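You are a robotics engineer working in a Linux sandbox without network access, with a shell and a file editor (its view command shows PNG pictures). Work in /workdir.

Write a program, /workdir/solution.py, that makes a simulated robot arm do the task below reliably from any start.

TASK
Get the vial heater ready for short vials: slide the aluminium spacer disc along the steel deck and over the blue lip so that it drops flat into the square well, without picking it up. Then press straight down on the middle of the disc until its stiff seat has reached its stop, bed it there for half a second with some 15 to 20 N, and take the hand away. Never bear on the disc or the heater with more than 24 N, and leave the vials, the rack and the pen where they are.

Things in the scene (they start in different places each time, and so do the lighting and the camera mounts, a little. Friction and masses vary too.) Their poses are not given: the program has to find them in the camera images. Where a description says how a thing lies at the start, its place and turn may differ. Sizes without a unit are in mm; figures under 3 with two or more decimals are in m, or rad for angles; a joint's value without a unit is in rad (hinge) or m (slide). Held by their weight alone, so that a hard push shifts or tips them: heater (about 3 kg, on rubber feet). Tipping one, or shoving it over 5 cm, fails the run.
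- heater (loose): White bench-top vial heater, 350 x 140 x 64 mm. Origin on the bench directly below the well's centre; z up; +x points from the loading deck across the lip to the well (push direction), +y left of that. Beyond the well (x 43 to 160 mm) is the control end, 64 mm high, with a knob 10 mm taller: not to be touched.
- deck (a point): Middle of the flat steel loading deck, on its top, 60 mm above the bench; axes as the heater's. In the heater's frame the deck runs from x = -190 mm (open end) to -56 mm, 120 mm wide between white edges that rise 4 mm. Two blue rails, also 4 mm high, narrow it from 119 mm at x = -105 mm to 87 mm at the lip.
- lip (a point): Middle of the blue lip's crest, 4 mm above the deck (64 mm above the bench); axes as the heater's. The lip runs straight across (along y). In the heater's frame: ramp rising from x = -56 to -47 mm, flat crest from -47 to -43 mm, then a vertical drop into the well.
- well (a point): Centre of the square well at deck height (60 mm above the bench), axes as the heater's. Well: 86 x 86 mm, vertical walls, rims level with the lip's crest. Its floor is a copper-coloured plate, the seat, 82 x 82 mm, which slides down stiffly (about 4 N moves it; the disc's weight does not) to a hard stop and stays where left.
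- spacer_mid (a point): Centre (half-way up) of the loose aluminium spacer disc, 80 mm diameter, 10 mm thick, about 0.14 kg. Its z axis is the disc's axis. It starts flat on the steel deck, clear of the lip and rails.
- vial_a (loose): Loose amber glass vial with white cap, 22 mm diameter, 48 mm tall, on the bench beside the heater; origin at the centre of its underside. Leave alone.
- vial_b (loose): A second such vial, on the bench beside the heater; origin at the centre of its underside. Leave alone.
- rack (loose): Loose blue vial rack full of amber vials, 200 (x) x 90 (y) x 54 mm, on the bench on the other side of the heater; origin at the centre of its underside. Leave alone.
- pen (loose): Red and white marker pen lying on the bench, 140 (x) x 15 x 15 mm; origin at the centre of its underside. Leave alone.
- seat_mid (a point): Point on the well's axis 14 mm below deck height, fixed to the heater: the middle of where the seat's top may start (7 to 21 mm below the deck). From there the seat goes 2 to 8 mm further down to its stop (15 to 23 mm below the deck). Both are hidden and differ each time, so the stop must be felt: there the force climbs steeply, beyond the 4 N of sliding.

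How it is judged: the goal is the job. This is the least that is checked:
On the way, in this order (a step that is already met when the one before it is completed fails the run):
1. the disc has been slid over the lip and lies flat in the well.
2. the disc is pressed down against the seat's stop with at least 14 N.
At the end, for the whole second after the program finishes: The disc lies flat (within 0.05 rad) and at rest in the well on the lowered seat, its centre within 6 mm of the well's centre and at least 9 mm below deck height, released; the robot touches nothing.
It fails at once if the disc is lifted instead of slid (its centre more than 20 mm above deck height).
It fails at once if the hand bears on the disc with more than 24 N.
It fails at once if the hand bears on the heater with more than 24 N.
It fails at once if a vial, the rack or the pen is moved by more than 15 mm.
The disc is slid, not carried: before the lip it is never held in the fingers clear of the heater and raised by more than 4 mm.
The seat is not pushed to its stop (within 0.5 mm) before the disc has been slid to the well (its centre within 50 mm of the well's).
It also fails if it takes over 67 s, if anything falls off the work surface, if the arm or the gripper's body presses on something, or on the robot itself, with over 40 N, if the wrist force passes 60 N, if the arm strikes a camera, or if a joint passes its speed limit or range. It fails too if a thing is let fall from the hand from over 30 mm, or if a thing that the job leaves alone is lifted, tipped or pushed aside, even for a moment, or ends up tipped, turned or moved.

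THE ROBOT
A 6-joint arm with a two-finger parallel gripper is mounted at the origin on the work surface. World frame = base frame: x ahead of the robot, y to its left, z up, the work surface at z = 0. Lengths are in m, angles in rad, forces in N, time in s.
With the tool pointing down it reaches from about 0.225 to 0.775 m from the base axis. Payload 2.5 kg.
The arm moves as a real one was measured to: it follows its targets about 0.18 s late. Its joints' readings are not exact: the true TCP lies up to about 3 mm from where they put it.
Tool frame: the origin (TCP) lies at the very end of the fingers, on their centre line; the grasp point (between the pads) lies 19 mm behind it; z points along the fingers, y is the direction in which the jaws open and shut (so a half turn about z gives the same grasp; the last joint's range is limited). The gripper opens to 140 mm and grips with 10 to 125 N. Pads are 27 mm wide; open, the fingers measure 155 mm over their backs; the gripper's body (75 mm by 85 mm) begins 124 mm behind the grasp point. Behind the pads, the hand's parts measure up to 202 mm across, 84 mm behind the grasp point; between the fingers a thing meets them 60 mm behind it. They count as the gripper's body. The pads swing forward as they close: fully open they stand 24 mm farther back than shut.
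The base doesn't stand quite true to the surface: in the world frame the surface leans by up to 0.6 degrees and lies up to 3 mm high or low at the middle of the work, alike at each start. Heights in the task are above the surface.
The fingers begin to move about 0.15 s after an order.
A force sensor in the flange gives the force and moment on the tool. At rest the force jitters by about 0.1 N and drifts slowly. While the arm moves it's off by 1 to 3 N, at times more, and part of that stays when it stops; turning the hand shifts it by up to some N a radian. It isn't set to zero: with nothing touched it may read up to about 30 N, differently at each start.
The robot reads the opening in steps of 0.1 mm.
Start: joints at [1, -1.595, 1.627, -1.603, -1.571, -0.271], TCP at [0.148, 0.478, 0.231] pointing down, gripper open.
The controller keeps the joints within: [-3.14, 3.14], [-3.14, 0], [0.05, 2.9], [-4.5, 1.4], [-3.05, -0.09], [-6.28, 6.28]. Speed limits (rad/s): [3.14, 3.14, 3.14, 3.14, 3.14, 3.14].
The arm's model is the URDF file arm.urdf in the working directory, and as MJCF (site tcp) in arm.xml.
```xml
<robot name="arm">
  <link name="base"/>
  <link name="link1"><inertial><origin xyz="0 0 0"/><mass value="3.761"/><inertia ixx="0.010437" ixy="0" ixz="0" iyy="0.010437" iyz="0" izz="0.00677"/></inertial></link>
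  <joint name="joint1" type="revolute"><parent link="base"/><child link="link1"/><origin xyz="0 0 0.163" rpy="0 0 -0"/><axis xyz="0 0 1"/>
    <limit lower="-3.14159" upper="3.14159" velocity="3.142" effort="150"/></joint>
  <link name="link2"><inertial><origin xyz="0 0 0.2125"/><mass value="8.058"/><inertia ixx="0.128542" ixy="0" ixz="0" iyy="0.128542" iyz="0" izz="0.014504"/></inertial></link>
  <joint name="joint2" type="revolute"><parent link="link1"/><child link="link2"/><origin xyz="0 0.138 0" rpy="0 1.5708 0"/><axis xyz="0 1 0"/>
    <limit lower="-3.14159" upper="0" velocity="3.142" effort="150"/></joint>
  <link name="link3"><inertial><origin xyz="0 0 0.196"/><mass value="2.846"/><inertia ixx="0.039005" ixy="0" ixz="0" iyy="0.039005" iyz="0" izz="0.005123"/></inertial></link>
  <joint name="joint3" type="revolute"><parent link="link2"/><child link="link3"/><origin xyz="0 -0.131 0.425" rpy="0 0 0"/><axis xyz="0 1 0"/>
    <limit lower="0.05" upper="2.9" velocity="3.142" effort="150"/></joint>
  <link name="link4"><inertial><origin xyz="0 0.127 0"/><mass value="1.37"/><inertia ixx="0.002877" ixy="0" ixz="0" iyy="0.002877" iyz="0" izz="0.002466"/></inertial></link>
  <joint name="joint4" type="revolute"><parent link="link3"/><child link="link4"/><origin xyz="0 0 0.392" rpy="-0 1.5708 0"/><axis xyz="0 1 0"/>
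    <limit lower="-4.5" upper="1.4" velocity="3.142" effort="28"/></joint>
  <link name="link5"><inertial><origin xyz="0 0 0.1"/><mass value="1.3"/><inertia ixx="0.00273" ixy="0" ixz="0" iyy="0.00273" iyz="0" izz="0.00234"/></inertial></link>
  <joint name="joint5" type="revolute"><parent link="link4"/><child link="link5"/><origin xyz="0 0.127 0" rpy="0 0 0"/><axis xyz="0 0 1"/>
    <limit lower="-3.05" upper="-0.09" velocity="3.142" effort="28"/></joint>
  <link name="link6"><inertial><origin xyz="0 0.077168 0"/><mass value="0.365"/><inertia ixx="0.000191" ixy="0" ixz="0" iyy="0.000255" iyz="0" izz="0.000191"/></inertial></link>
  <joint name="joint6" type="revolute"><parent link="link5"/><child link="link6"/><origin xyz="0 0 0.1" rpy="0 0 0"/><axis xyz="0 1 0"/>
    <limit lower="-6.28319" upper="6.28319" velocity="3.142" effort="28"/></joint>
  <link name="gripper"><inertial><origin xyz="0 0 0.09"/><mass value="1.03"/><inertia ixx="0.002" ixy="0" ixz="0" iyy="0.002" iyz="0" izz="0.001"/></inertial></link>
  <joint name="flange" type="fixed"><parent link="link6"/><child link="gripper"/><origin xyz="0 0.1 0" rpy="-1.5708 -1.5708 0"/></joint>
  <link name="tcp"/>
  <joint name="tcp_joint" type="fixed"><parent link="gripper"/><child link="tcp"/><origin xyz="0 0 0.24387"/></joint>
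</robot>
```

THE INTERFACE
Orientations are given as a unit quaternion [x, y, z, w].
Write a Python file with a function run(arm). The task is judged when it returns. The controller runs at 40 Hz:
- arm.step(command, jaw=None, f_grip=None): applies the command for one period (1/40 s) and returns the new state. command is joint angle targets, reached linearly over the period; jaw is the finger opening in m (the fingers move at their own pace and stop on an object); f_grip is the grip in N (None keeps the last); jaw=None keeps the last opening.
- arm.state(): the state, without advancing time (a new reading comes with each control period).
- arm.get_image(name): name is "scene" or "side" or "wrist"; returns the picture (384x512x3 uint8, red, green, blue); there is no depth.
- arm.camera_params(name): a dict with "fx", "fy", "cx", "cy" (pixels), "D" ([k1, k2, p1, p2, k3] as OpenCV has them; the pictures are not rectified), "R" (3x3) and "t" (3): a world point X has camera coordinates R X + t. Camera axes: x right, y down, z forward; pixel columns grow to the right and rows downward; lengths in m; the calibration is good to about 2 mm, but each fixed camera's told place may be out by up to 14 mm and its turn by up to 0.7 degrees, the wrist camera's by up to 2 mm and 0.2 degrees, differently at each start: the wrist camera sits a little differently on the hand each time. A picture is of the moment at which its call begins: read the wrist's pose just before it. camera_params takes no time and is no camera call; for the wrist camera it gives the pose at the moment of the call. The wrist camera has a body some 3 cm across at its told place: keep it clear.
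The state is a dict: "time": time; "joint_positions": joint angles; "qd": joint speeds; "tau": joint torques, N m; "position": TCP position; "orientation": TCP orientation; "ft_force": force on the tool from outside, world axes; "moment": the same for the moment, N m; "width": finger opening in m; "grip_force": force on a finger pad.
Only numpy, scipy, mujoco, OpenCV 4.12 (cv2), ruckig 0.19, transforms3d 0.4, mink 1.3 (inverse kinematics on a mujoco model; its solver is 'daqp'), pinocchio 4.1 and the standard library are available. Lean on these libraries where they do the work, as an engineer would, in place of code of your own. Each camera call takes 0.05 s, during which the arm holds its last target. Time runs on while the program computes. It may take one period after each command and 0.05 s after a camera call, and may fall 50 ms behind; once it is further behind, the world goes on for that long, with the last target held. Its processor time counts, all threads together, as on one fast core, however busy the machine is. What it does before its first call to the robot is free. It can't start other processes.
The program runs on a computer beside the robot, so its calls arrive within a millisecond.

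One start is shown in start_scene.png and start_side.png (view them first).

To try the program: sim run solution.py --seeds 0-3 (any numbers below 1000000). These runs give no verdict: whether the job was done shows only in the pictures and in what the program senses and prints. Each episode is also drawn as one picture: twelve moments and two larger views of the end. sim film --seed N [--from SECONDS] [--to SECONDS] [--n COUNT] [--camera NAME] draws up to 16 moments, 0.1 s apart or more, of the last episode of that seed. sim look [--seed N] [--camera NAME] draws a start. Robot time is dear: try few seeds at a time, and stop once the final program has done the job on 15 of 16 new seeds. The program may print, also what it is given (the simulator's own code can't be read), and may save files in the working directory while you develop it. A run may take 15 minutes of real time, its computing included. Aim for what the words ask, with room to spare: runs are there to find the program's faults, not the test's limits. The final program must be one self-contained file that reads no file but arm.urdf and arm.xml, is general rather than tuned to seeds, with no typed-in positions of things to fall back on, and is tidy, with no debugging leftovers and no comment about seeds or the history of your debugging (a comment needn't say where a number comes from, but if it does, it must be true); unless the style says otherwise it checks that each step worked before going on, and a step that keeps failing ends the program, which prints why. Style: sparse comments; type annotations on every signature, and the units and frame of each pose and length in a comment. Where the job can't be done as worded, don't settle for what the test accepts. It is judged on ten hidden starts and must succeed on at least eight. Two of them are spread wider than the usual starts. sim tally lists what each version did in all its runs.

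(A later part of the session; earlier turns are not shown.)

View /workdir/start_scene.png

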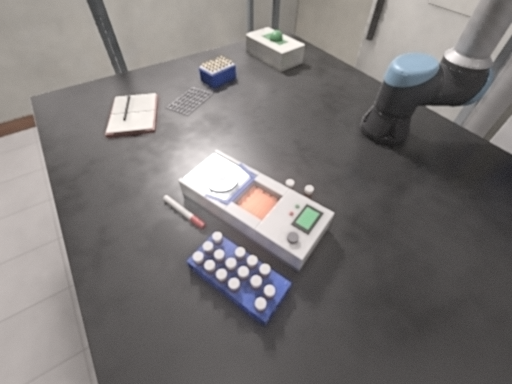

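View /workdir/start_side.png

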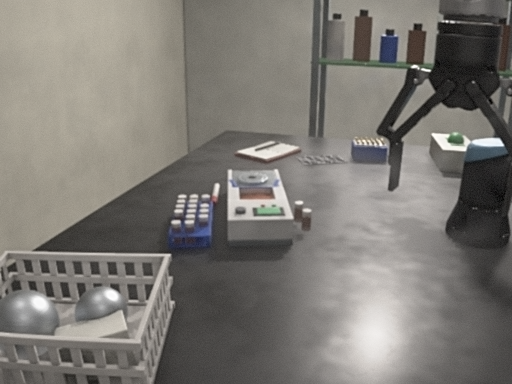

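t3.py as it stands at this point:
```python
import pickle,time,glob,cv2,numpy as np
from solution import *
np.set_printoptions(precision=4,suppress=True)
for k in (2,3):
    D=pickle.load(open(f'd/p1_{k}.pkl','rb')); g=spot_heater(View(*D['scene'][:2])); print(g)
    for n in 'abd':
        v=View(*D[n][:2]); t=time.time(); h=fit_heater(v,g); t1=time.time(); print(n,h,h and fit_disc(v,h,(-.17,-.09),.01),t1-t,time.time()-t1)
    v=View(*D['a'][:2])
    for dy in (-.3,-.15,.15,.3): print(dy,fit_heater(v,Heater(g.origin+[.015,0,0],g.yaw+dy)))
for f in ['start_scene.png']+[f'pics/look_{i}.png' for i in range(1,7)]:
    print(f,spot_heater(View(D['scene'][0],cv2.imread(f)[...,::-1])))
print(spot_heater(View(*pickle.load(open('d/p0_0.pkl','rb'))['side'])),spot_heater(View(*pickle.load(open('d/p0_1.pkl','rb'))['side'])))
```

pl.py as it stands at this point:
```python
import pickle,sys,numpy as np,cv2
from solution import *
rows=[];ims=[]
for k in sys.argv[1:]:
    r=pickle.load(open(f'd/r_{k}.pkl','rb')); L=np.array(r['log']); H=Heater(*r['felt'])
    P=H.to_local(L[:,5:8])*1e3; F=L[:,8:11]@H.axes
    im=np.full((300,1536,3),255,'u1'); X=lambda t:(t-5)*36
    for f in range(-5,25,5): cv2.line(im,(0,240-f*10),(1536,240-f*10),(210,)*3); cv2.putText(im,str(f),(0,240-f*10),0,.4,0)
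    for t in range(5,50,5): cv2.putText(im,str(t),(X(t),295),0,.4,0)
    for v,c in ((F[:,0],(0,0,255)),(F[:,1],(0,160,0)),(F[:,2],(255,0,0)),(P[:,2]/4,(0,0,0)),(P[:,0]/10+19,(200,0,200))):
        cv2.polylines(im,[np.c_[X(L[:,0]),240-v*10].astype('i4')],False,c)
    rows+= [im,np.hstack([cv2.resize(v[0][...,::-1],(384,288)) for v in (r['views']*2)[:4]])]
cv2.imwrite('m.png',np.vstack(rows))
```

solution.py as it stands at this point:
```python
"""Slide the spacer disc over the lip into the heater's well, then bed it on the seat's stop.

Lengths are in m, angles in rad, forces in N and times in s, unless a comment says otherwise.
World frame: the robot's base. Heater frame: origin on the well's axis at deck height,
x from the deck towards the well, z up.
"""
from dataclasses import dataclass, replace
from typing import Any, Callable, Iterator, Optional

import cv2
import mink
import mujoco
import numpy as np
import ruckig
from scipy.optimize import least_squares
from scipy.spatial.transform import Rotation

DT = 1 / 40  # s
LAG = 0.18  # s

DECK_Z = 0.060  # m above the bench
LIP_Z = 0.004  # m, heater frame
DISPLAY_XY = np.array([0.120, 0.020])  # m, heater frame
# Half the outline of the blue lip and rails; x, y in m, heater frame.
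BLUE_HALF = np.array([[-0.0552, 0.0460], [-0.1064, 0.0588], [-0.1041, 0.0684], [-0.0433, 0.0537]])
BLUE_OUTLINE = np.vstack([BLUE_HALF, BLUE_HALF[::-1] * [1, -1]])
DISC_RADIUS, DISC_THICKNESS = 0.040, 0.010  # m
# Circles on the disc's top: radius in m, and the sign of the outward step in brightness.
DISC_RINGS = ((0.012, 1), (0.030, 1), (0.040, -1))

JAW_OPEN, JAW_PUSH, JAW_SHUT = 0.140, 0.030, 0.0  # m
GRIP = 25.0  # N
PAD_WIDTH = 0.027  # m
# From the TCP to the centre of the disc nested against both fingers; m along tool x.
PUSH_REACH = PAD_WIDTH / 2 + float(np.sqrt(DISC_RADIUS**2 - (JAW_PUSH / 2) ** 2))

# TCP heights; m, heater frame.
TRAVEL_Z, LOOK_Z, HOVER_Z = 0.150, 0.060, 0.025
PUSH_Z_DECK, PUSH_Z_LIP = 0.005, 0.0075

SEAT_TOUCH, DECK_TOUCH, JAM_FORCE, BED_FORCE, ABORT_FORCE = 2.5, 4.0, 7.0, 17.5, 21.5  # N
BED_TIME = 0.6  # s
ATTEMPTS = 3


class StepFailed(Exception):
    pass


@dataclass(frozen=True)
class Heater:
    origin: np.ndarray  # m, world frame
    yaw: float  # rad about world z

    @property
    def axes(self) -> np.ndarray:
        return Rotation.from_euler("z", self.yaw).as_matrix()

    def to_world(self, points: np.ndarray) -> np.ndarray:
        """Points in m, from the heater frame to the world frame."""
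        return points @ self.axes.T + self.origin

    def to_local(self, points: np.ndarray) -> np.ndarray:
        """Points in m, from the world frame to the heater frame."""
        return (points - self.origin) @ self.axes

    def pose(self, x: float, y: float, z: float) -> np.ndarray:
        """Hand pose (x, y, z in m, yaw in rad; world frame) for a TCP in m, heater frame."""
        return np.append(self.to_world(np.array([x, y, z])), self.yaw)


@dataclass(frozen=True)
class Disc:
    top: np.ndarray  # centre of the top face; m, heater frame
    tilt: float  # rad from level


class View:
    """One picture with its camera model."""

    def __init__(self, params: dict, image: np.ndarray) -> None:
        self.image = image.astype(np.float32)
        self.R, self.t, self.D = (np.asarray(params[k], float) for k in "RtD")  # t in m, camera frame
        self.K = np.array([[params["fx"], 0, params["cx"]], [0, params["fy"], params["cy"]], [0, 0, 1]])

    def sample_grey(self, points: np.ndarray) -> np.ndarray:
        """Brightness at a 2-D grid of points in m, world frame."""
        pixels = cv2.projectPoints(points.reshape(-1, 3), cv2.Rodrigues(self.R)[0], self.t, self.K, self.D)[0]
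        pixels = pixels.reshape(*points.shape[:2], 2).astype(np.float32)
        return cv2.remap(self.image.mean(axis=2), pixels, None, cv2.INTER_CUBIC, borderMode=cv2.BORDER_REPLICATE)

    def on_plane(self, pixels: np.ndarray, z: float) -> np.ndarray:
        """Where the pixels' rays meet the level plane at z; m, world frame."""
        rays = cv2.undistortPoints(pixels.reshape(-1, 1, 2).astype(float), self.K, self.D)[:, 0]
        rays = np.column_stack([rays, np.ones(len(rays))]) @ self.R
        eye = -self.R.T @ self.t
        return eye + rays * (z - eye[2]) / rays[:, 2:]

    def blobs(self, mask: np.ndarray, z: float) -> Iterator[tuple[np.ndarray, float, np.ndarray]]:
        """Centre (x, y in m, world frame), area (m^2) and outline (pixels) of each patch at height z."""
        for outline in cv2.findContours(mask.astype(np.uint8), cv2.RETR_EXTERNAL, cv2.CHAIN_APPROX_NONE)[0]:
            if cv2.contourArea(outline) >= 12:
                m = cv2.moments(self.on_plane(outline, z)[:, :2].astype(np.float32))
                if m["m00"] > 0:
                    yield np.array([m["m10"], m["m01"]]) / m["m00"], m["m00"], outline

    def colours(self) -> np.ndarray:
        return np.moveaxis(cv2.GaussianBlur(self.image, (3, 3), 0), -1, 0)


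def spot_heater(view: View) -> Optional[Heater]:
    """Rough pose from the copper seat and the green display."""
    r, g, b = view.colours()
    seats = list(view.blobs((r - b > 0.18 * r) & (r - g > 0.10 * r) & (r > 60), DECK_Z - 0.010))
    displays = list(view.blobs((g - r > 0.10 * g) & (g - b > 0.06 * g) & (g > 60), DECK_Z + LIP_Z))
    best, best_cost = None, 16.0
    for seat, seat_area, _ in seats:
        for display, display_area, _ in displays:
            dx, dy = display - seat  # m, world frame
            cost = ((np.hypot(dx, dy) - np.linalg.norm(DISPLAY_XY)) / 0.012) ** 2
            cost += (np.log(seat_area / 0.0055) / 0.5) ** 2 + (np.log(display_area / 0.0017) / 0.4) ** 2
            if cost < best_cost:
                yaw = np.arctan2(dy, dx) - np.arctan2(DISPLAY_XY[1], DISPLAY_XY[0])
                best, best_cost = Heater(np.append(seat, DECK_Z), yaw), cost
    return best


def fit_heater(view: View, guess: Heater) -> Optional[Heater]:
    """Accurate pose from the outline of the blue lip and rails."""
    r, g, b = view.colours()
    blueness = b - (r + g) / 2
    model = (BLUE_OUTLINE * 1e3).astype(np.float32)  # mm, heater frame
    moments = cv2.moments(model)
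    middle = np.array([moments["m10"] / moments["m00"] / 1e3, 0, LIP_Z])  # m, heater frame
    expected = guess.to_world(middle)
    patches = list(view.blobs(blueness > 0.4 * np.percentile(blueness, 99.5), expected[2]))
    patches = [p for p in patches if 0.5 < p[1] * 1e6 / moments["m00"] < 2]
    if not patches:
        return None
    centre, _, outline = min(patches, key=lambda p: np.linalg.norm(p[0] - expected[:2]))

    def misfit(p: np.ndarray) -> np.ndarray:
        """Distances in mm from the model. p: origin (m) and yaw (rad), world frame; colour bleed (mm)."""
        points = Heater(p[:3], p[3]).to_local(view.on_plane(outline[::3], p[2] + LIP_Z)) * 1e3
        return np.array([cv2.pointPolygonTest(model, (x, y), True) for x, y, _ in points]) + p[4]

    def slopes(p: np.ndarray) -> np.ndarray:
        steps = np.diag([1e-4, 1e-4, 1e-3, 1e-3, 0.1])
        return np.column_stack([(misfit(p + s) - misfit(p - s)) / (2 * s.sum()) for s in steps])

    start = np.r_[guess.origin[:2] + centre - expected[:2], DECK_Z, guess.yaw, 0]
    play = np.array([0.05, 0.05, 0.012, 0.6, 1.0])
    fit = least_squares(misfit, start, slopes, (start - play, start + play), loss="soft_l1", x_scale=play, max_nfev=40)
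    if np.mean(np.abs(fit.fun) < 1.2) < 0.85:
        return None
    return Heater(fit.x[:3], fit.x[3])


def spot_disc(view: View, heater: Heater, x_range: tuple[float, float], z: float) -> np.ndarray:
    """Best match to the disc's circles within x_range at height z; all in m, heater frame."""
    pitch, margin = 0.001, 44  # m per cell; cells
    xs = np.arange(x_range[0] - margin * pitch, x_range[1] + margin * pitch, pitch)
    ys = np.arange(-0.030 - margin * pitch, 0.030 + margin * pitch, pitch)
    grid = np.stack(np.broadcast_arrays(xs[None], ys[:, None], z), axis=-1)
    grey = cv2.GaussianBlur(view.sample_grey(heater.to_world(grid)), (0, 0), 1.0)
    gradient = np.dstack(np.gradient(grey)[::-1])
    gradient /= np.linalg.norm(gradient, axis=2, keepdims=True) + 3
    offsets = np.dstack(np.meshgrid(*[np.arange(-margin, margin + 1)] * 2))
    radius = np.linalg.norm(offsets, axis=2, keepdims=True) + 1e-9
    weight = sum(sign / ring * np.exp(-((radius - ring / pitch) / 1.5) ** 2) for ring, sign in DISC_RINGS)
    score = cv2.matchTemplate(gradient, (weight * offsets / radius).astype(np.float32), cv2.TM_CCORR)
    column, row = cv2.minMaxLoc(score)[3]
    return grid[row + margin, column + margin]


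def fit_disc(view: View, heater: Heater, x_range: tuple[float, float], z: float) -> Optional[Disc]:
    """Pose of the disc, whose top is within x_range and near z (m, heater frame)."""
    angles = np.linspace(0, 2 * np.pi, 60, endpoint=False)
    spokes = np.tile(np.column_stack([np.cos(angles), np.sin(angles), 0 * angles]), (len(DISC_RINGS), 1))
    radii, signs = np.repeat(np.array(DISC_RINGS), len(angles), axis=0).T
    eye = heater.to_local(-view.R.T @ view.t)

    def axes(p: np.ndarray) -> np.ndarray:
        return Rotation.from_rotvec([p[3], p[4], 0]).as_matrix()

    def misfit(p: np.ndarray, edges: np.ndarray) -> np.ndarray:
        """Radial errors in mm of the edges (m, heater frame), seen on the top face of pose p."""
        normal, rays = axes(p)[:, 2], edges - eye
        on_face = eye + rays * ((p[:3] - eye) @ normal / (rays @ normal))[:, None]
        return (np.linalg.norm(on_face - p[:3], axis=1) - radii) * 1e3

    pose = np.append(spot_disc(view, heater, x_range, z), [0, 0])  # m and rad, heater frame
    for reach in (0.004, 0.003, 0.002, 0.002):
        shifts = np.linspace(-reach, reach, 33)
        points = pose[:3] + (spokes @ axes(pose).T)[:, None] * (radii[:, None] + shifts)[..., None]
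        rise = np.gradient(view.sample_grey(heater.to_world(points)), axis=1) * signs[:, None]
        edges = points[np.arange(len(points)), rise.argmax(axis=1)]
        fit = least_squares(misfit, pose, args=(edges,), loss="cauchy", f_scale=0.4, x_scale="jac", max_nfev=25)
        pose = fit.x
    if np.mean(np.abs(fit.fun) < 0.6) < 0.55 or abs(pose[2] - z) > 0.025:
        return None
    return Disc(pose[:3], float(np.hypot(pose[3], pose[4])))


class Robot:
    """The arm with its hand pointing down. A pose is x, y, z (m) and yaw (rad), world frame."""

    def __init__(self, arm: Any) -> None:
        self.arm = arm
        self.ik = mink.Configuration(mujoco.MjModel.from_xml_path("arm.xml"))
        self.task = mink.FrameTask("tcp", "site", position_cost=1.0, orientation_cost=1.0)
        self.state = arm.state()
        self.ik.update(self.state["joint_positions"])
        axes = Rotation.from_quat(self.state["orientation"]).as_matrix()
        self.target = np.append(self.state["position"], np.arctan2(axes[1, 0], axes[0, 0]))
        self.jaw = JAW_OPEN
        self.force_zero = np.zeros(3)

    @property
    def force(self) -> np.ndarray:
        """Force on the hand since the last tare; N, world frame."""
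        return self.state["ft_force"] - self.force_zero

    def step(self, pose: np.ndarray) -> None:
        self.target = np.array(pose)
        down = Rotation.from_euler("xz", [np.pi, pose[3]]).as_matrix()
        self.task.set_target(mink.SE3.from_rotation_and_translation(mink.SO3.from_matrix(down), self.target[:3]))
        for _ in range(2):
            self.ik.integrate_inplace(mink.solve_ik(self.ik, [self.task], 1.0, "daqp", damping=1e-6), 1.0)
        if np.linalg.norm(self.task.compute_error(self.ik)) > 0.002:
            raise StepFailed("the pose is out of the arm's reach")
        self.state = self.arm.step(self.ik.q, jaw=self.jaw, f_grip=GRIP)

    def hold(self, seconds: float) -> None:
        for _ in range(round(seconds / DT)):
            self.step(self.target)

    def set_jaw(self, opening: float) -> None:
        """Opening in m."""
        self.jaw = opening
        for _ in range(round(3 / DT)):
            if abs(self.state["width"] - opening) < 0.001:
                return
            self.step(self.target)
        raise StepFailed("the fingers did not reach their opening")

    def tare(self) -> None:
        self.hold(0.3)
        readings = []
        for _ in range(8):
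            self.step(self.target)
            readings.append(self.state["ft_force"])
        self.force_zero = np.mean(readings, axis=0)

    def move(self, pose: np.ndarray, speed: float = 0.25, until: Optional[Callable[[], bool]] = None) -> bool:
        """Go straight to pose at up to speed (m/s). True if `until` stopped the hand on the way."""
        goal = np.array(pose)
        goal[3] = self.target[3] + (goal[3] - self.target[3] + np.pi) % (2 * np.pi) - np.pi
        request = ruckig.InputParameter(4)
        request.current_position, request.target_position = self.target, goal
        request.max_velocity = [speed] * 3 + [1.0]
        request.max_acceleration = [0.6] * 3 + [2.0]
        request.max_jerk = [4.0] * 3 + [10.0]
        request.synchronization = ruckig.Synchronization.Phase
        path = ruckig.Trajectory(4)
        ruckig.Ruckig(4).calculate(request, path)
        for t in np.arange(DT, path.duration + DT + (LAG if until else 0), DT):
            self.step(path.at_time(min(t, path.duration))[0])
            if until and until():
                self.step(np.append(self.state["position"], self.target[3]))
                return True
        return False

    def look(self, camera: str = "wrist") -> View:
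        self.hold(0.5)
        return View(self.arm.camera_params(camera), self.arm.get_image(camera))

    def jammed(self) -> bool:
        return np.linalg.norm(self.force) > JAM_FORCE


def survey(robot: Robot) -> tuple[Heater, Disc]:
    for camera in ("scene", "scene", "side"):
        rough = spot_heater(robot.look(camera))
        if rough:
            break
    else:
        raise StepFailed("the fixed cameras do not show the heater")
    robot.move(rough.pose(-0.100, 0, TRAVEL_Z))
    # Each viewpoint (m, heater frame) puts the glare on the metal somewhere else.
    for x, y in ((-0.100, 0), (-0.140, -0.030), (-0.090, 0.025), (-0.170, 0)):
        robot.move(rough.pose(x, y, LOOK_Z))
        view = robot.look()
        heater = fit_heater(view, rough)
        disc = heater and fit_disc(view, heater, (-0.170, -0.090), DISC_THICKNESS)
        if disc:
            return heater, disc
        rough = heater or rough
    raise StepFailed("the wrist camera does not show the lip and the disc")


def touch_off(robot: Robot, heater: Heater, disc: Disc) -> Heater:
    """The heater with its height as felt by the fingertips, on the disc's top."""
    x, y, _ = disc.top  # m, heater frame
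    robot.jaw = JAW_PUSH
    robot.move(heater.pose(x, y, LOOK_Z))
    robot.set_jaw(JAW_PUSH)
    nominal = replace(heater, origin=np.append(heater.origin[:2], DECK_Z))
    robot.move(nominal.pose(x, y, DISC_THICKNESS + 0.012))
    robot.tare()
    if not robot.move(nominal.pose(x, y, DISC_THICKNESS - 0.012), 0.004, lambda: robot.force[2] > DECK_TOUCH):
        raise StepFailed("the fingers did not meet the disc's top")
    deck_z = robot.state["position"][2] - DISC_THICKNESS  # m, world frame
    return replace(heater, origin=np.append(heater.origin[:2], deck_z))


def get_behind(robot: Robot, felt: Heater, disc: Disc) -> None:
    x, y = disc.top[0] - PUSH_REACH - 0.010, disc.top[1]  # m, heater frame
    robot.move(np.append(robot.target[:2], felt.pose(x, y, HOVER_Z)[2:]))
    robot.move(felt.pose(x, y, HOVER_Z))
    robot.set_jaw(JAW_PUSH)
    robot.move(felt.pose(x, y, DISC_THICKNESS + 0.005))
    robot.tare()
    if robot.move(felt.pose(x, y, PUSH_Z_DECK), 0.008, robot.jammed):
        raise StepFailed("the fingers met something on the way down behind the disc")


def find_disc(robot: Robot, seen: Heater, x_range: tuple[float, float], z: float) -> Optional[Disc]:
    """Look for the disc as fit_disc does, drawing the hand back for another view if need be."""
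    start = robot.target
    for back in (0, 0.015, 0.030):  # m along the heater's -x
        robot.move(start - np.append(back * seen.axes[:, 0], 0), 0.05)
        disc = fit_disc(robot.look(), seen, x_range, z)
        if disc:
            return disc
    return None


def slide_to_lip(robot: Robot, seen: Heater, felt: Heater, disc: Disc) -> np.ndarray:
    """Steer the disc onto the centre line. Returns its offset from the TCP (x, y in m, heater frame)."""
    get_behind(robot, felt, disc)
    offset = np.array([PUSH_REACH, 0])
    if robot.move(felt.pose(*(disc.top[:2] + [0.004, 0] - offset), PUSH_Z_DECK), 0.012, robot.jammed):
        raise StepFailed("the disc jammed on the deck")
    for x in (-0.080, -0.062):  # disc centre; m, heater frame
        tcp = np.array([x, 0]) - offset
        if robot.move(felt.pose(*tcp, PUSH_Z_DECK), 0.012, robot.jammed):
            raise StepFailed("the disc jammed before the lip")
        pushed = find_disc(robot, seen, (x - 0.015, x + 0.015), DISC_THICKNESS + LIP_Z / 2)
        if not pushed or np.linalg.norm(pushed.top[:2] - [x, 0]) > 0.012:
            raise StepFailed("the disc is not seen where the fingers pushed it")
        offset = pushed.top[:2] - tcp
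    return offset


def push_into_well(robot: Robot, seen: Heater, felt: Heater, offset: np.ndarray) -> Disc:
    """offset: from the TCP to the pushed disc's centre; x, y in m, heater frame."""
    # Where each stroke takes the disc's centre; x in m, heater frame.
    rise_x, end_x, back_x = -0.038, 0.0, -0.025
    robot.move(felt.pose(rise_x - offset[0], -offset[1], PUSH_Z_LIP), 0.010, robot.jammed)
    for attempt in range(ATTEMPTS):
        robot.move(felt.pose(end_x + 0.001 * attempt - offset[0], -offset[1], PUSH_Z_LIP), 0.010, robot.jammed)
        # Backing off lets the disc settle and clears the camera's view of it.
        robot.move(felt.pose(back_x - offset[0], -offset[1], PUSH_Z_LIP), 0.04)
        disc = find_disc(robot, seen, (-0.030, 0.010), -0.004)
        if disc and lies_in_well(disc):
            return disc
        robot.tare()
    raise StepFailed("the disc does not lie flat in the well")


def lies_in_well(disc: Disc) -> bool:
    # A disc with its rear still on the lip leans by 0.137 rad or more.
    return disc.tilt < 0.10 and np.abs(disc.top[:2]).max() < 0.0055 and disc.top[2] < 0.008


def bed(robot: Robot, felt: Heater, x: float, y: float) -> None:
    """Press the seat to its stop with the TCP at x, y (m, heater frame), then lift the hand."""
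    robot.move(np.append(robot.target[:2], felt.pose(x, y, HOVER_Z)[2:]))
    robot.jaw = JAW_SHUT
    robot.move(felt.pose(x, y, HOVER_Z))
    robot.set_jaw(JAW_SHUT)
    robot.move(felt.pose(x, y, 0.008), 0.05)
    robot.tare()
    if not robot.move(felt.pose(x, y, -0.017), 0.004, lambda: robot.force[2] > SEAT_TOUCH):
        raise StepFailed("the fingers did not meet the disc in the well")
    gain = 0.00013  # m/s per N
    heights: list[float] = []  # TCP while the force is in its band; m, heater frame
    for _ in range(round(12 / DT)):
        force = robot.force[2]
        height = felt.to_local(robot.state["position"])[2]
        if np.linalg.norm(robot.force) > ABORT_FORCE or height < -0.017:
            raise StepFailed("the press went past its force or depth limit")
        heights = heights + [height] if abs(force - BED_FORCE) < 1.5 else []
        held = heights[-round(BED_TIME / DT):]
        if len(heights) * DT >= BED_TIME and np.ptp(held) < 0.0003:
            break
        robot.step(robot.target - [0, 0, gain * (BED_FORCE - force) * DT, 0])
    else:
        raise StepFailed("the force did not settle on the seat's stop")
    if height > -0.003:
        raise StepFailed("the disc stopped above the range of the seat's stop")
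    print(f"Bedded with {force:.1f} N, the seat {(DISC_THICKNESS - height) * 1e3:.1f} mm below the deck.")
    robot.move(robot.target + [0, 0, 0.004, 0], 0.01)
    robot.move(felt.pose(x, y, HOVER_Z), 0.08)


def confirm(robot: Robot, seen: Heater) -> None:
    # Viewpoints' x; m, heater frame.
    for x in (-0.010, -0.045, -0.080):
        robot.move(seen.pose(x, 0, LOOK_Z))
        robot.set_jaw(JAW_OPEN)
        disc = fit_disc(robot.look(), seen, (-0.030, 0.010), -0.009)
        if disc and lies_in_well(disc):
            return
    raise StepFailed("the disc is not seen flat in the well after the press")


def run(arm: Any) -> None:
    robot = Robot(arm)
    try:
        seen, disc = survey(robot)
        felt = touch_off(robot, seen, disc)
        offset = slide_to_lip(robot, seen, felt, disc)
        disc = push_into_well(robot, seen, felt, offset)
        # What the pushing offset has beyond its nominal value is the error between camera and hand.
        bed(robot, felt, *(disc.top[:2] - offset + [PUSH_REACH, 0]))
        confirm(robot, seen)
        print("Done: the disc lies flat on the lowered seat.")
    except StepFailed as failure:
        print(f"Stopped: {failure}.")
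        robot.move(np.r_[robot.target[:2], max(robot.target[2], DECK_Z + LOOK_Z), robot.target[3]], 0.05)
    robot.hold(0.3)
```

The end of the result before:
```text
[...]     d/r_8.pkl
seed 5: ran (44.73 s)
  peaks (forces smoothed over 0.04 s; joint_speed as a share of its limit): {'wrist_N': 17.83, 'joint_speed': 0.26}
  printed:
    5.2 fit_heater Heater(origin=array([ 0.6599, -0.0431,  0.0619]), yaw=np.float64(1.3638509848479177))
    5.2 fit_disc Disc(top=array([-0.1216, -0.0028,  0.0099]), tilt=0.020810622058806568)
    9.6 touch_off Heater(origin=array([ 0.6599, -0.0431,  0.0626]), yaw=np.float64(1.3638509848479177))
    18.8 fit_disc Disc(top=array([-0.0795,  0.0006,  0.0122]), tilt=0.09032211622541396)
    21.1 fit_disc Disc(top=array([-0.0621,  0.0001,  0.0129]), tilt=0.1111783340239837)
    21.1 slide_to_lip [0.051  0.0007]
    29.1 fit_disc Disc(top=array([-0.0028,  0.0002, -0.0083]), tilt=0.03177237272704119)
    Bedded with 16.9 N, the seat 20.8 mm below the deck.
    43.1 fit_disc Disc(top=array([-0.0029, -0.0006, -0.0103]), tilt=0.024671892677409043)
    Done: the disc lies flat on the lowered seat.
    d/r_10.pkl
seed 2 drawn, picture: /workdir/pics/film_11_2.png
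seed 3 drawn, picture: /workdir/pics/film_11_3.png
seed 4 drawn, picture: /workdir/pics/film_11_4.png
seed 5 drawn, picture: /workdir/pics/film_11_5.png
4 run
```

```bash
cd /workdir; for s in $(seq 200 229); do sim look --seed $s --camera scene; done | awk '{print $2}' > looks.txt
cat > t5.py <<'E'
import pickle,cv2,numpy as np
from solution import *
np.set_printoptions(precision=4,suppress=True)
D=pickle.load(open('d/p1_3.pkl','rb')); ims=[]
V=[(1,1,1),(.55,)*3,(1.3,)*3,(1.6,)*3,(1.1,1,.88),(.9,1,1.12)]
for f in open('looks.txt').read().split()+['start_scene.png']:
    im=cv2.imread(f); ims.append(cv2.resize(im,(256,192)))
    hs=[spot_heater(View(D['scene'][0],(im[...,::-1]*np.array(g)).clip(0,255))) for g in V]
    print(f,hs[0] and (hs[0].origin[:2],round(hs[0].yaw,2)),[h and round(np.linalg.norm(h.origin-hs[0].origin)*1e3) for h in hs[1:]])
cv2.imwrite('m.png',np.vstack([np.hstack(ims[i:i+6]) for i in range(0,30,6)]))
for k in range(6,11):
    for i,(im,R,t,K,Dd,o,yaw,xr,z) in enumerate(pickle.load(open(f'd/r_{k}.pkl','rb'))['views']):
        p=dict(R=R,t=t,D=Dd,fx=K[0,0],fy=K[1,1],cx=K[0,2],cy=K[1,2]); H=Heater(o,yaw)
        vs=[View(p,(im*np.array(g)).clip(0,255)) for g in V]
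        ds=[fit_disc(v,H,xr,z) for v in vs]
        print(k,i,[d and (round(np.linalg.norm(d.top[:2]-ds[0].top[:2])*1e3,1).item(),round(d.tilt,2)) for d in ds])
        if i==0: print('  H',[h and round(np.linalg.norm(h.origin[:2]-o[:2])*1e3,1).item() for h in [fit_heater(v,Heater(o+[.01,.01,0],yaw+.05)) for v in vs]])
E
python3 t5.py
```

View /workdir/m.png

```text
/workdir/pics/look_9.png (array([ 0.6014, -0.0068]), np.float64(1.29)) [1, 0, None, None, 0]
/workdir/pics/look_10.png (array([ 0.6117, -0.0694]), np.float64(1.73)) [0, None, None, None, None]
/workdir/pics/look_11.png (array([ 0.4736, -0.0391]), np.float64(1.73)) [0, 0, None, None, 2]
/workdir/pics/look_12.png (array([0.4311, 0.0175]), np.float64(1.25)) [0, 9, None, None, 2]
/workdir/pics/look_13.png (array([0.51  , 0.1357]), np.float64(1.3)) [0, 0, 1, None, 2]
/workdir/pics/look_14.png (array([ 0.5332, -0.1414]), np.float64(1.25)) [4, 1, 1, None, 2]
/workdir/pics/look_15.png (array([0.6043, 0.033 ]), np.float64(1.36)) [0, 1, None, None, 2]
/workdir/pics/look_16.png (array([ 0.4666, -0.1059]), np.float64(1.75)) [0, 2, None, None, 2]
/workdir/pics/look_17.png (array([0.6028, 0.1074]), np.float64(1.7)) [0, 19, None, None, 9]
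/workdir/pics/look_18.png (array([0.5905, 0.0915]), np.float64(1.07)) [0, 1, 1, None, 2]
/workdir/pics/look_19.png (array([ 0.6673, -0.0473]), np.float64(1.78)) [1, 0, 1, None, 2]
/workdir/pics/look_20.png (array([0.6154, 0.1073]), np.float64(1.72)) [0, 0, None, None, 2]
/workdir/pics/look_21.png (array([0.5068, 0.0397]), np.float64(1.97)) [0, None, None, None, 2]
/workdir/pics/look_22.png (array([ 0.5488, -0.0035]), np.float64(1.56)) [0, 1, None, None, 2]
/workdir/pics/look_23.png (array([0.4321, 0.0998]), np.float64(2.03)) [3, 0, 1, None, 3]
/workdir/pics/look_24.png (array([ 0.5983, -0.1119]), np.float64(1.96)) [0, 1, None, None, 1]
/workdir/pics/look_25.png (array([0.6086, 0.0918]), np.float64(1.67)) [0, 0, None, None, 2]
/workdir/pics/look_26.png (array([0.4812, 0.1116]), np.float64(1.84)) [0, 26, None, None, 28]
/workdir/pics/look_27.png (array([ 0.5981, -0.0096]), np.float64(1.74)) [0, 0, 1, None, 1]
/workdir/pics/look_28.png (array([ 0.4957, -0.0998]), np.float64(2.06)) [0, None, None, None, None]
/workdir/pics/look_29.png (array([ 0.6145, -0.0397]), np.float64(1.92)) [0, 21, None, None, 16]
/workdir/pics/look_30.png (array([0.438 , 0.0345]), np.float64(1.76)) [0, 1, None, None, 3]
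/workdir/pics/look_31.png (array([0.5197, 0.0073]), np.float64(2.01)) [0, 1, 1, None, 1]
/workdir/pics/look_32.png (array([0.6105, 0.0026]), np.float64(1.44)) [0, 0, None, None, 1]
/workdir/pics/look_33.png (array([0.5676, 0.0467]), np.float64(1.14)) [0, 0, None, None, 1]
/workdir/pics/look_34.png (array([ 0.4584, -0.0001]), np.float64(1.38)) [0, 0, 1, None, 1]
/workdir/pics/look_35.png (array([ 0.4486, -0.0458]), np.float64(1.92)) [0, 1, 1, None, 2]
/workdir/pics/look_36.png (array([ 0.5181, -0.074 ]), np.float64(1.49)) [0, 0, 1, None, 1]
/workdir/pics/look_37.png (array([ 0.5771, -0.0632]), np.float64(1.43)) [0, 1, None, None, 1]
/workdir/pics/look_38.png (array([0.6354, 0.1338]), np.float64(1.43)) [0, 0, None, None, 2]
start_scene.png (array([0.5243, 0.0526]), np.float64(1.91)) [0, 21, None, None, None]
6 0 [(0.0, 0.03), (0.0, 0.03), (0.1, 0.02), (0.4, 0.02), (0.1, 0.03), (0.1, 0.03)]
  H [0.0, 0.0, 0.1, 0.1, 0.1, 0.2]
6 1 [(0.0, 0.09), (0.0, 0.09), (0.0, 0.09), (0.1, 0.09), (0.0, 0.09), (0.0, 0.09)]
6 2 [(0.0, 0.11), (0.0, 0.11), (0.1, 0.11), (0.1, 0.1), (0.0, 0.11), (0.0, 0.11)]
6 3 [(0.0, 0.26), (0.0, 0.26), (0.0, 0.26), (0.0, 0.26), (0.0, 0.26), (0.0, 0.26)]
6 4 [(0.0, 0.03), (0.0, 0.03), (0.0, 0.04), (0.1, 0.05), (0.0, 0.03), (0.0, 0.04)]
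6 5 [(0.0, 0.03), (0.0, 0.03), (0.1, 0.02), (0.3, 0.02), (0.1, 0.03), (0.0, 0.03)]
7 0 [(0.0, 0.01), (0.0, 0.01), (0.4, 0.01), (0.6, 0.02), (0.1, 0.01), (0.0, 0.01)]
  H [0.0, 0.0, 0.1, 0.3, 0.3, 0.1]
7 1 [(0.0, 0.09), (0.0, 0.09), (0.1, 0.09), (0.2, 0.08), (0.0, 0.09), (0.0, 0.09)]
7 2 [(0.0, 0.11), (0.0, 0.11), (0.1, 0.1), (0.1, 0.1), (0.0, 0.11), (0.0, 0.11)]
7 3 [(0.0, 0.05), (0.0, 0.05), (0.0, 0.05), (0.1, 0.05), (0.0, 0.05), (0.0, 0.05)]
7 4 [(0.0, 0.03), (0.0, 0.03), (0.1, 0.02), (0.3, 0.03), (0.1, 0.04), (0.0, 0.03)]
8 0 [(0.0, 0.02), (0.0, 0.02), (0.1, 0.02), (0.1, 0.01), (0.0, 0.03), (0.0, 0.02)]
  H [0.0, 0.0, 0.1, 0.2, 0.2, 0.3]
8 1 [(0.0, 0.03), (0.0, 0.03), (0.0, 0.04), (0.1, 0.07), (0.0, 0.03), (0.0, 0.03)]
8 2 [(0.0, 0.06), (0.0, 0.06), (0.0, 0.07), (0.0, 0.08), (0.0, 0.06), (0.0, 0.06)]
8 3 [(0.0, 0.02), (0.0, 0.02), (0.1, 0.02), (0.1, 0.01), (0.0, 0.01), (0.0, 0.01)]
8 4 [(0.0, 0.02), (0.0, 0.02), (0.0, 0.01), (0.2, 0.03), (0.1, 0.01), (0.0, 0.02)]
9 0 [(0.0, 0.01), (0.0, 0.01), (0.0, 0.01), (0.2, 0.0), (0.1, 0.01), (0.0, 0.01)]
  H [0.0, 0.0, 0.2, 0.3, 0.3, 0.1]
9 1 [(0.0, 0.07), (0.0, 0.07), (0.0, 0.07), (0.1, 0.07), (0.0, 0.08), (0.0, 0.08)]
9 2 [(0.0, 0.1), (0.0, 0.1), (0.0, 0.1), (0.1, 0.1), (0.0, 0.1), (0.0, 0.1)]
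9 3 [(0.0, 0.06), (0.0, 0.06), (0.0, 0.05), (0.1, 0.05), (0.0, 0.05), (0.0, 0.05)]
9 4 [(0.0, 0.02), (0.0, 0.02), (0.0, 0.02), (0.2, 0.02), (0.0, 0.02), (0.0, 0.02)]
10 0 [(0.0, 0.02), (0.0, 0.02), (0.2, 0.01), (0.2, 0.02), (0.0, 0.02), (0.0, 0.02)]
  H [0.0, 0.0, 0.1, 0.3, 0.2, 0.2]
10 1 [(0.0, 0.09), (0.0, 0.09), (0.1, 0.09), (0.1, 0.08), (0.0, 0.09), (0.0, 0.1)]
10 2 [(0.0, 0.11), (0.0, 0.11), (0.0, 0.1), (0.1, 0.1), (0.0, 0.11), (0.0, 0.11)]
10 3 [(0.0, 0.03), (0.0, 0.03), (0.0, 0.03), (0.1, 0.03), (0.0, 0.03), (0.0, 0.03)]
10 4 [(0.0, 0.02), (0.0, 0.03), (0.0, 0.03), (0.3, 0.0), (0.0, 0.03), (0.1, 0.03)]
```

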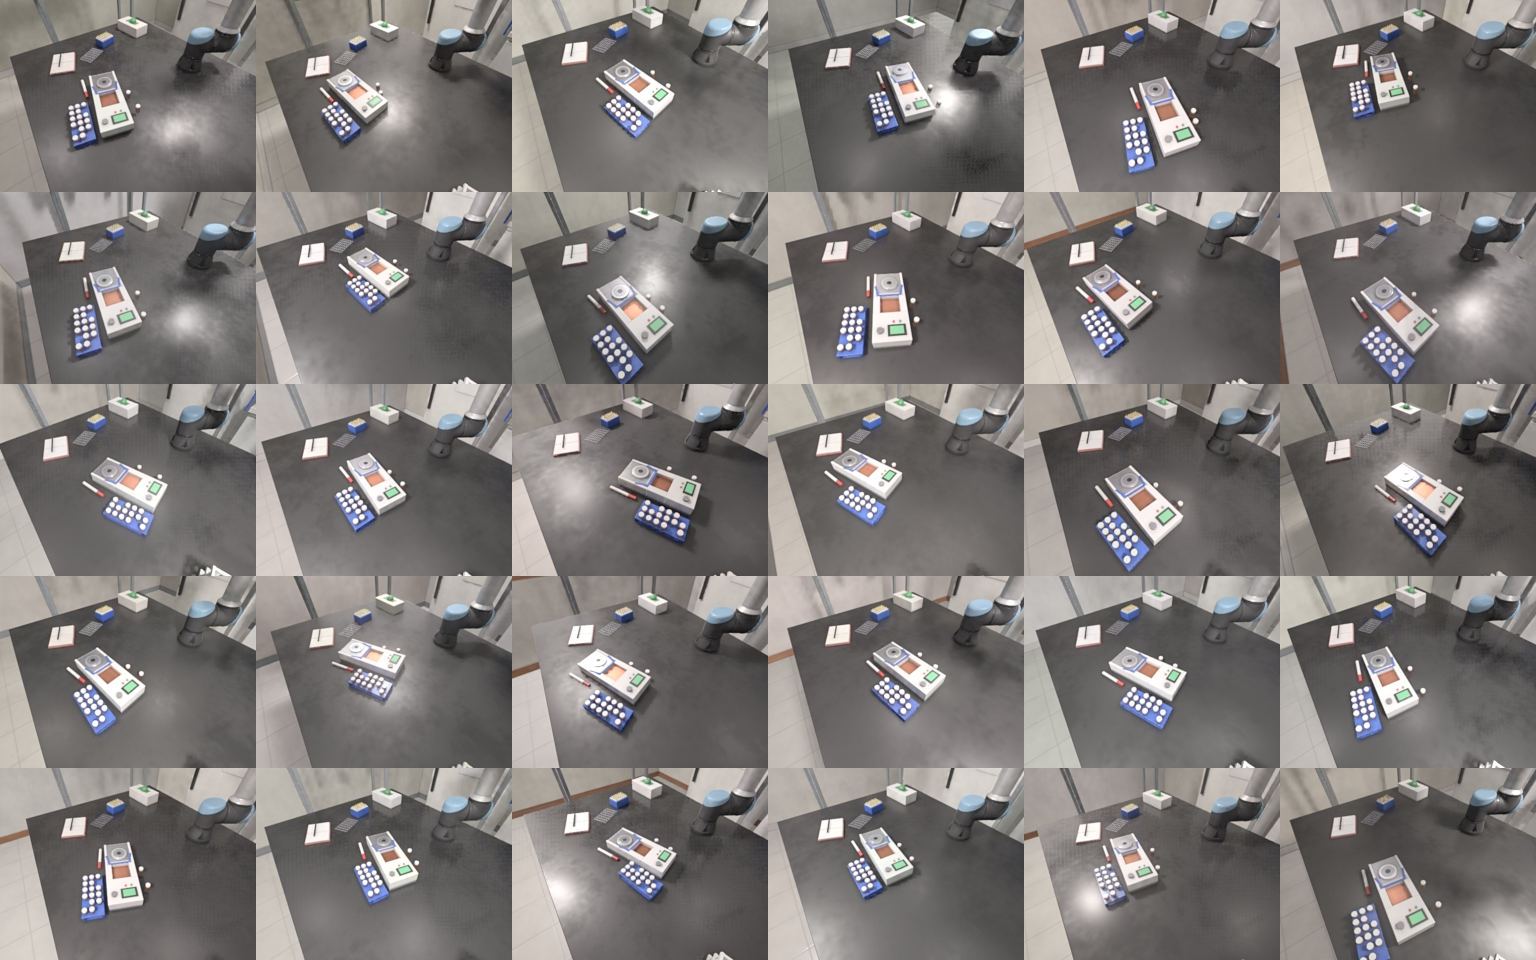

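```bash
cd /workdir; python3 - <<'E'
s=open('solution.py').read()
s=s.replace('''        return np.moveaxis(cv2.GaussianBlur(self.image, (3, 3), 0), -1, 0)
''','''        """Red, green and blue planes, balanced so that the bench is grey."""
        sample = self.image[::4, ::4].reshape(-1, 3) + 1
        cast = np.median(sample / sample.mean(axis=1, keepdims=True), axis=0)
        return np.moveaxis(cv2.GaussianBlur(self.image, (3, 3), 0) / cast, -1, 0)
''')
a=s.index("    seats = list("); b=s.index("    best, best_cost = None")
s=s[:a]+'''    seats, displays = [], []
    for tint in (0.20, 0.12, 0.06):  # glare pales the colours
        seats += view.blobs((r - b > tint * r) & (r - g > tint / 2 * r) & (r > 60), DECK_Z - 0.010)
        displays += view.blobs((g - r > tint * g) & (g - b > tint / 2 * g) & (g > 60), DECK_Z + LIP_Z)
'''+s[b:]
s=s.replace('''        self.target = np.array(pose)
        down =''','''        down =''').replace("self.target[:3]))\n        for _ in range(2)","pose[:3]))\n        for _ in range(2)")
s=s.replace('''            raise StepFailed("the pose is out of the arm's reach")
''','''            raise StepFailed("the pose is out of the arm's reach")
        self.target = np.array(pose)
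''')
s=s.replace('for camera in ("scene", "scene", "side"):','for camera in ("scene", "side"):')
s=s.replace("# Where each stroke takes the disc's centre; x in m, heater frame.","# The pushed disc's centre along the stroke; x in m, heater frame.")
s=s.replace("leans by 0.137 rad or more","leans by about 0.14 rad or more")
open('solution.py','w').write(s)
E
python3 t5.py | head -45; python3 t3.py | tail -1; sed -n 215,420p solution.py
```

```text
/workdir/pics/look_9.png (array([ 0.6015, -0.0069]), np.float64(1.28)) [1, 1, 1, 0, 0]
/workdir/pics/look_10.png (array([ 0.6117, -0.0695]), np.float64(1.74)) [0, None, None, 1, 0]
/workdir/pics/look_11.png (array([ 0.4745, -0.0385]), np.float64(1.73)) [0, 1, 9, 0, 0]
/workdir/pics/look_12.png (array([0.4308, 0.0171]), np.float64(1.25)) [0, 6, None, 1, 0]
/workdir/pics/look_13.png (array([0.5107, 0.1358]), np.float64(1.31)) [0, 0, 0, 0, 0]
/workdir/pics/look_14.png (array([ 0.5329, -0.1417]), np.float64(1.25)) [5, 1, 2, 0, 0]
/workdir/pics/look_15.png (array([0.6045, 0.033 ]), np.float64(1.36)) [0, 1, 15, 0, 0]
/workdir/pics/look_16.png (array([ 0.4661, -0.1061]), np.float64(1.74)) [0, 3, 18, 1, 0]
/workdir/pics/look_17.png (array([0.6032, 0.1077]), np.float64(1.7)) [0, 12, 22, 0, 0]
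/workdir/pics/look_18.png (array([0.5904, 0.0914]), np.float64(1.07)) [0, 0, 1, 0, 0]
/workdir/pics/look_19.png (array([ 0.6671, -0.0475]), np.float64(1.78)) [1, 1, 1, 1, 0]
/workdir/pics/look_20.png (array([0.616 , 0.1079]), np.float64(1.73)) [0, 0, 1, 0, 0]
/workdir/pics/look_21.png (array([0.5073, 0.0398]), np.float64(1.98)) [0, 2, None, 0, 0]
/workdir/pics/look_22.png (array([ 0.5471, -0.0037]), np.float64(1.55)) [0, 3, 21, 1, 1]
/workdir/pics/look_23.png (array([0.4333, 0.1   ]), np.float64(2.04)) [3, 0, 1, 0, 0]
/workdir/pics/look_24.png (array([ 0.5983, -0.1119]), np.float64(1.97)) [0, 0, 1, 1, 0]
/workdir/pics/look_25.png (array([0.6088, 0.0922]), np.float64(1.67)) [0, 0, 0, 0, 0]
/workdir/pics/look_26.png (array([0.4766, 0.1132]), np.float64(1.81)) [0, 23, 26, 3, 0]
/workdir/pics/look_27.png (array([ 0.5988, -0.0093]), np.float64(1.74)) [0, 1, 0, 0, 0]
/workdir/pics/look_28.png (array([ 0.4941, -0.0987]), np.float64(2.06)) [0, 21, None, 15, 0]
/workdir/pics/look_29.png (array([ 0.6144, -0.0393]), np.float64(1.92)) [0, 22, 24, 10, 0]
/workdir/pics/look_30.png (array([0.4374, 0.0342]), np.float64(1.75)) [0, 1, 1, 0, 0]
/workdir/pics/look_31.png (array([0.5195, 0.007 ]), np.float64(2.01)) [0, 1, 1, 0, 0]
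/workdir/pics/look_32.png (array([0.6106, 0.0028]), np.float64(1.44)) [0, 0, 0, 0, 0]
/workdir/pics/look_33.png (array([0.5671, 0.0465]), np.float64(1.14)) [0, 0, 1, 1, 1]
/workdir/pics/look_34.png (array([ 0.4567, -0.0005]), np.float64(1.37)) [0, 2, 3, 1, 0]
/workdir/pics/look_35.png (array([ 0.4484, -0.0464]), np.float64(1.91)) [2, 3, 2, 3, 2]
/workdir/pics/look_36.png (array([ 0.518 , -0.0739]), np.float64(1.48)) [0, 0, 2, 0, 0]
/workdir/pics/look_37.png (array([ 0.5766, -0.0634]), np.float64(1.43)) [0, 2, 16, 1, 1]
/workdir/pics/look_38.png (array([0.6359, 0.134 ]), np.float64(1.43)) [0, 0, 17, 0, 0]
start_scene.png (array([0.5246, 0.0529]), np.float64(1.91)) [0, 21, 35, 5, 0]
6 0 [(0.0, 0.03), (0.0, 0.03), (0.1, 0.02), (0.4, 0.02), (0.1, 0.03), (0.1, 0.03)]
  H [0.0, 0.0, 0.1, 0.1, 0.2, 0.1]
6 1 [(0.0, 0.09), (0.0, 0.09), (0.0, 0.09), (0.1, 0.09), (0.0, 0.09), (0.0, 0.09)]
6 2 [(0.0, 0.11), (0.0, 0.11), (0.1, 0.11), (0.1, 0.1), (0.0, 0.11), (0.0, 0.11)]
6 3 [(0.0, 0.26), (0.0, 0.26), (0.0, 0.26), (0.0, 0.26), (0.0, 0.26), (0.0, 0.26)]
6 4 [(0.0, 0.03), (0.0, 0.03), (0.0, 0.04), (0.1, 0.05), (0.0, 0.03), (0.0, 0.04)]
6 5 [(0.0, 0.03), (0.0, 0.03), (0.1, 0.02), (0.3, 0.02), (0.1, 0.03), (0.0, 0.03)]
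7 0 [(0.0, 0.01), (0.0, 0.01), (0.4, 0.01), (0.6, 0.02), (0.1, 0.01), (0.0, 0.01)]
  H [0.4, 0.4, 0.2, 0.4, 0.4, 0.2]
7 1 [(0.0, 0.09), (0.0, 0.09), (0.1, 0.09), (0.2, 0.08), (0.0, 0.09), (0.0, 0.09)]
7 2 [(0.0, 0.11), (0.0, 0.11), (0.1, 0.1), (0.1, 0.1), (0.0, 0.11), (0.0, 0.11)]
7 3 [(0.0, 0.05), (0.0, 0.05), (0.0, 0.05), (0.1, 0.05), (0.0, 0.05), (0.0, 0.05)]
7 4 [(0.0, 0.03), (0.0, 0.03), (0.1, 0.02), (0.3, 0.03), (0.1, 0.04), (0.0, 0.03)]
8 0 [(0.0, 0.02), (0.0, 0.02), (0.1, 0.02), (0.1, 0.01), (0.0, 0.03), (0.0, 0.02)]
Heater(origin=array([0.5899, 0.0375, 0.06  ]), yaw=np.float64(1.1603840482431291)) Heater(origin=array([0.4588, 0.1958, 0.06  ]), yaw=np.float64(2.0029499488480935))
        self.ik = mink.Configuration(mujoco.MjModel.from_xml_path("arm.xml"))
        self.task = mink.FrameTask("tcp", "site", position_cost=1.0, orientation_cost=1.0)
        self.state = arm.state()
        self.ik.update(self.state["joint_positions"])
        axes = Rotation.from_quat(self.state["orientation"]).as_matrix()
        self.target = np.append(self.state["position"], np.arctan2(axes[1, 0], axes[0, 0]))
        self.jaw = JAW_OPEN
        self.force_zero = np.zeros(3)

    @property
    def force(self) -> np.ndarray:
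        """Force on the hand since the last tare; N, world frame."""
        return self.state["ft_force"] - self.force_zero

    def step(self, pose: np.ndarray) -> None:
        down = Rotation.from_euler("xz", [np.pi, pose[3]]).as_matrix()
        self.task.set_target(mink.SE3.from_rotation_and_translation(mink.SO3.from_matrix(down), pose[:3]))
        for _ in range(2):
            self.ik.integrate_inplace(mink.solve_ik(self.ik, [self.task], 1.0, "daqp", damping=1e-6), 1.0)
        if np.linalg.norm(self.task.compute_error(self.ik)) > 0.002:
            raise StepFailed("the pose is out of the arm's reach")
        self.target = np.array(pose)
        self.state = self.arm.step(self.ik.q, jaw=self.jaw, f_grip=GRIP)

    def hold(self, seconds: float) -> None:
        for _ in range(round(seconds / DT)):
            self.step(self.target)

    def set_jaw(self, opening: float) -> None:
        """Opening in m."""
        self.jaw = opening
        for _ in range(round(3 / DT)):
            if abs(self.state["width"] - opening) < 0.001:
                return
            self.step(self.target)
        raise StepFailed("the fingers did not reach their opening")

    def tare(self) -> None:
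        self.hold(0.3)
        readings = []
        for _ in range(8):
            self.step(self.target)
            readings.append(self.state["ft_force"])
        self.force_zero = np.mean(readings, axis=0)

    def move(self, pose: np.ndarray, speed: float = 0.25, until: Optional[Callable[[], bool]] = None) -> bool:
        """Go straight to pose at up to speed (m/s). True if `until` stopped the hand on the way."""
        goal = np.array(pose)
        goal[3] = self.target[3] + (goal[3] - self.target[3] + np.pi) % (2 * np.pi) - np.pi
        request = ruckig.InputParameter(4)
        request.current_position, request.target_position = self.target, goal
        request.max_velocity = [speed] * 3 + [1.0]
        request.max_acceleration = [0.6] * 3 + [2.0]
        request.max_jerk = [4.0] * 3 + [10.0]
        request.synchronization = ruckig.Synchronization.Phase
        path = ruckig.Trajectory(4)
        ruckig.Ruckig(4).calculate(request, path)
        for t in np.arange(DT, path.duration + DT + (LAG if until else 0), DT):
            self.step(path.at_time(min(t, path.duration))[0])
            if until and until():
                self.step(np.append(self.state["position"], self.target[3]))
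                return True
        return False

    def look(self, camera: str = "wrist") -> View:
        self.hold(0.5)
        return View(self.arm.camera_params(camera), self.arm.get_image(camera))

    def jammed(self) -> bool:
        return np.linalg.norm(self.force) > JAM_FORCE


def survey(robot: Robot) -> tuple[Heater, Disc]:
    for camera in ("scene", "side"):
        rough = spot_heater(robot.look(camera))
        if rough:
            break
    else:
        raise StepFailed("the fixed cameras do not show the heater")
    robot.move(rough.pose(-0.100, 0, TRAVEL_Z))
    # Each viewpoint (m, heater frame) puts the glare on the metal somewhere else.
    for x, y in ((-0.100, 0), (-0.140, -0.030), (-0.090, 0.025), (-0.170, 0)):
        robot.move(rough.pose(x, y, LOOK_Z))
        view = robot.look()
        heater = fit_heater(view, rough)
        disc = heater and fit_disc(view, heater, (-0.170, -0.090), DISC_THICKNESS)
        if disc:
            return heater, disc
        rough = heater or rough
    raise StepFailed("the wrist camera does not show the lip and the disc")


def touch_off(robot: Robot, heater: Heater, disc: Disc) -> Heater:
    """The heater with its height as felt by the fingertips, on the disc's top."""
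    x, y, _ = disc.top  # m, heater frame
    robot.jaw = JAW_PUSH
    robot.move(heater.pose(x, y, LOOK_Z))
    robot.set_jaw(JAW_PUSH)
    nominal = replace(heater, origin=np.append(heater.origin[:2], DECK_Z))
    robot.move(nominal.pose(x, y, DISC_THICKNESS + 0.012))
    robot.tare()
    if not robot.move(nominal.pose(x, y, DISC_THICKNESS - 0.012), 0.004, lambda: robot.force[2] > DECK_TOUCH):
        raise StepFailed("the fingers did not meet the disc's top")
    deck_z = robot.state["position"][2] - DISC_THICKNESS  # m, world frame
    return replace(heater, origin=np.append(heater.origin[:2], deck_z))


def get_behind(robot: Robot, felt: Heater, disc: Disc) -> None:
    x, y = disc.top[0] - PUSH_REACH - 0.010, disc.top[1]  # m, heater frame
    robot.move(np.append(robot.target[:2], felt.pose(x, y, HOVER_Z)[2:]))
    robot.move(felt.pose(x, y, HOVER_Z))
    robot.set_jaw(JAW_PUSH)
    robot.move(felt.pose(x, y, DISC_THICKNESS + 0.005))
    robot.tare()
    if robot.move(felt.pose(x, y, PUSH_Z_DECK), 0.008, robot.jammed):
        raise StepFailed("the fingers met something on the way down behind the disc")


def find_disc(robot: Robot, seen: Heater, x_range: tuple[float, float], z: float) -> Optional[Disc]:
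    """Look for the disc as fit_disc does, drawing the hand back for another view if need be."""
    start = robot.target
    for back in (0, 0.015, 0.030):  # m along the heater's -x
        robot.move(start - np.append(back * seen.axes[:, 0], 0), 0.05)
        disc = fit_disc(robot.look(), seen, x_range, z)
        if disc:
            return disc
    return None


def slide_to_lip(robot: Robot, seen: Heater, felt: Heater, disc: Disc) -> np.ndarray:
    """Steer the disc onto the centre line. Returns its offset from the TCP (x, y in m, heater frame)."""
    get_behind(robot, felt, disc)
    offset = np.array([PUSH_REACH, 0])
    if robot.move(felt.pose(*(disc.top[:2] + [0.004, 0] - offset), PUSH_Z_DECK), 0.012, robot.jammed):
        raise StepFailed("the disc jammed on the deck")
    for x in (-0.080, -0.062):  # disc centre; m, heater frame
        tcp = np.array([x, 0]) - offset
        if robot.move(felt.pose(*tcp, PUSH_Z_DECK), 0.012, robot.jammed):
            raise StepFailed("the disc jammed before the lip")
        pushed = find_disc(robot, seen, (x - 0.015, x + 0.015), DISC_THICKNESS + LIP_Z / 2)
        if not pushed or np.linalg.norm(pushed.top[:2] - [x, 0]) > 0.012:
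            raise StepFailed("the disc is not seen where the fingers pushed it")
        offset = pushed.top[:2] - tcp
    return offset


def push_into_well(robot: Robot, seen: Heater, felt: Heater, offset: np.ndarray) -> Disc:
    """offset: from the TCP to the pushed disc's centre; x, y in m, heater frame."""
    # The pushed disc's centre along the stroke; x in m, heater frame.
    rise_x, end_x, back_x = -0.038, 0.0, -0.025
    robot.move(felt.pose(rise_x - offset[0], -offset[1], PUSH_Z_LIP), 0.010, robot.jammed)
    for attempt in range(ATTEMPTS):
        robot.move(felt.pose(end_x + 0.001 * attempt - offset[0], -offset[1], PUSH_Z_LIP), 0.010, robot.jammed)
        # Backing off lets the disc settle and clears the camera's view of it.
        robot.move(felt.pose(back_x - offset[0], -offset[1], PUSH_Z_LIP), 0.04)
        disc = find_disc(robot, seen, (-0.030, 0.010), -0.004)
        if disc and lies_in_well(disc):
            return disc
        robot.tare()
    raise StepFailed("the disc does not lie flat in the well")


def lies_in_well(disc: Disc) -> bool:
    # A disc with its rear still on the lip leans by about 0.14 rad or more.
    return disc.tilt < 0.10 and np.abs(disc.top[:2]).max() < 0.0055 and disc.top[2] < 0.008


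def bed(robot: Robot, felt: Heater, x: float, y: float) -> None:
    """Press the seat to its stop with the TCP at x, y (m, heater frame), then lift the hand."""
    robot.move(np.append(robot.target[:2], felt.pose(x, y, HOVER_Z)[2:]))
    robot.jaw = JAW_SHUT
    robot.move(felt.pose(x, y, HOVER_Z))
    robot.set_jaw(JAW_SHUT)
    robot.move(felt.pose(x, y, 0.008), 0.05)
    robot.tare()
    if not robot.move(felt.pose(x, y, -0.017), 0.004, lambda: robot.force[2] > SEAT_TOUCH):
        raise StepFailed("the fingers did not meet the disc in the well")
    gain = 0.00013  # m/s per N
    heights: list[float] = []  # TCP while the force is in its band; m, heater frame
    for _ in range(round(12 / DT)):
        force = robot.force[2]
        height = felt.to_local(robot.state["position"])[2]
        if np.linalg.norm(robot.force) > ABORT_FORCE or height < -0.017:
            raise StepFailed("the press went past its force or depth limit")
        heights = heights + [height] if abs(force - BED_FORCE) < 1.5 else []
        held = heights[-round(BED_TIME / DT):]
        if len(heights) * DT >= BED_TIME and np.ptp(held) < 0.0003:
            break
        robot.step(robot.target - [0, 0, gain * (BED_FORCE - force) * DT, 0])
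    else:
        raise StepFailed("the force did not settle on the seat's stop")
    if height > -0.003:
        raise StepFailed("the disc stopped above the range of the seat's stop")
    print(f"Bedded with {force:.1f} N, the seat {(DISC_THICKNESS - height) * 1e3:.1f} mm below the deck.")
    robot.move(robot.target + [0, 0, 0.004, 0], 0.01)
    robot.move(felt.pose(x, y, HOVER_Z), 0.08)


def confirm(robot: Robot, seen: Heater) -> None:
    # Viewpoints' x; m, heater frame.
    for x in (-0.010, -0.045, -0.080):
        robot.move(seen.pose(x, 0, LOOK_Z))
        robot.set_jaw(JAW_OPEN)
        disc = fit_disc(robot.look(), seen, (-0.030, 0.010), -0.009)
        if disc and lies_in_well(disc):
            return
```

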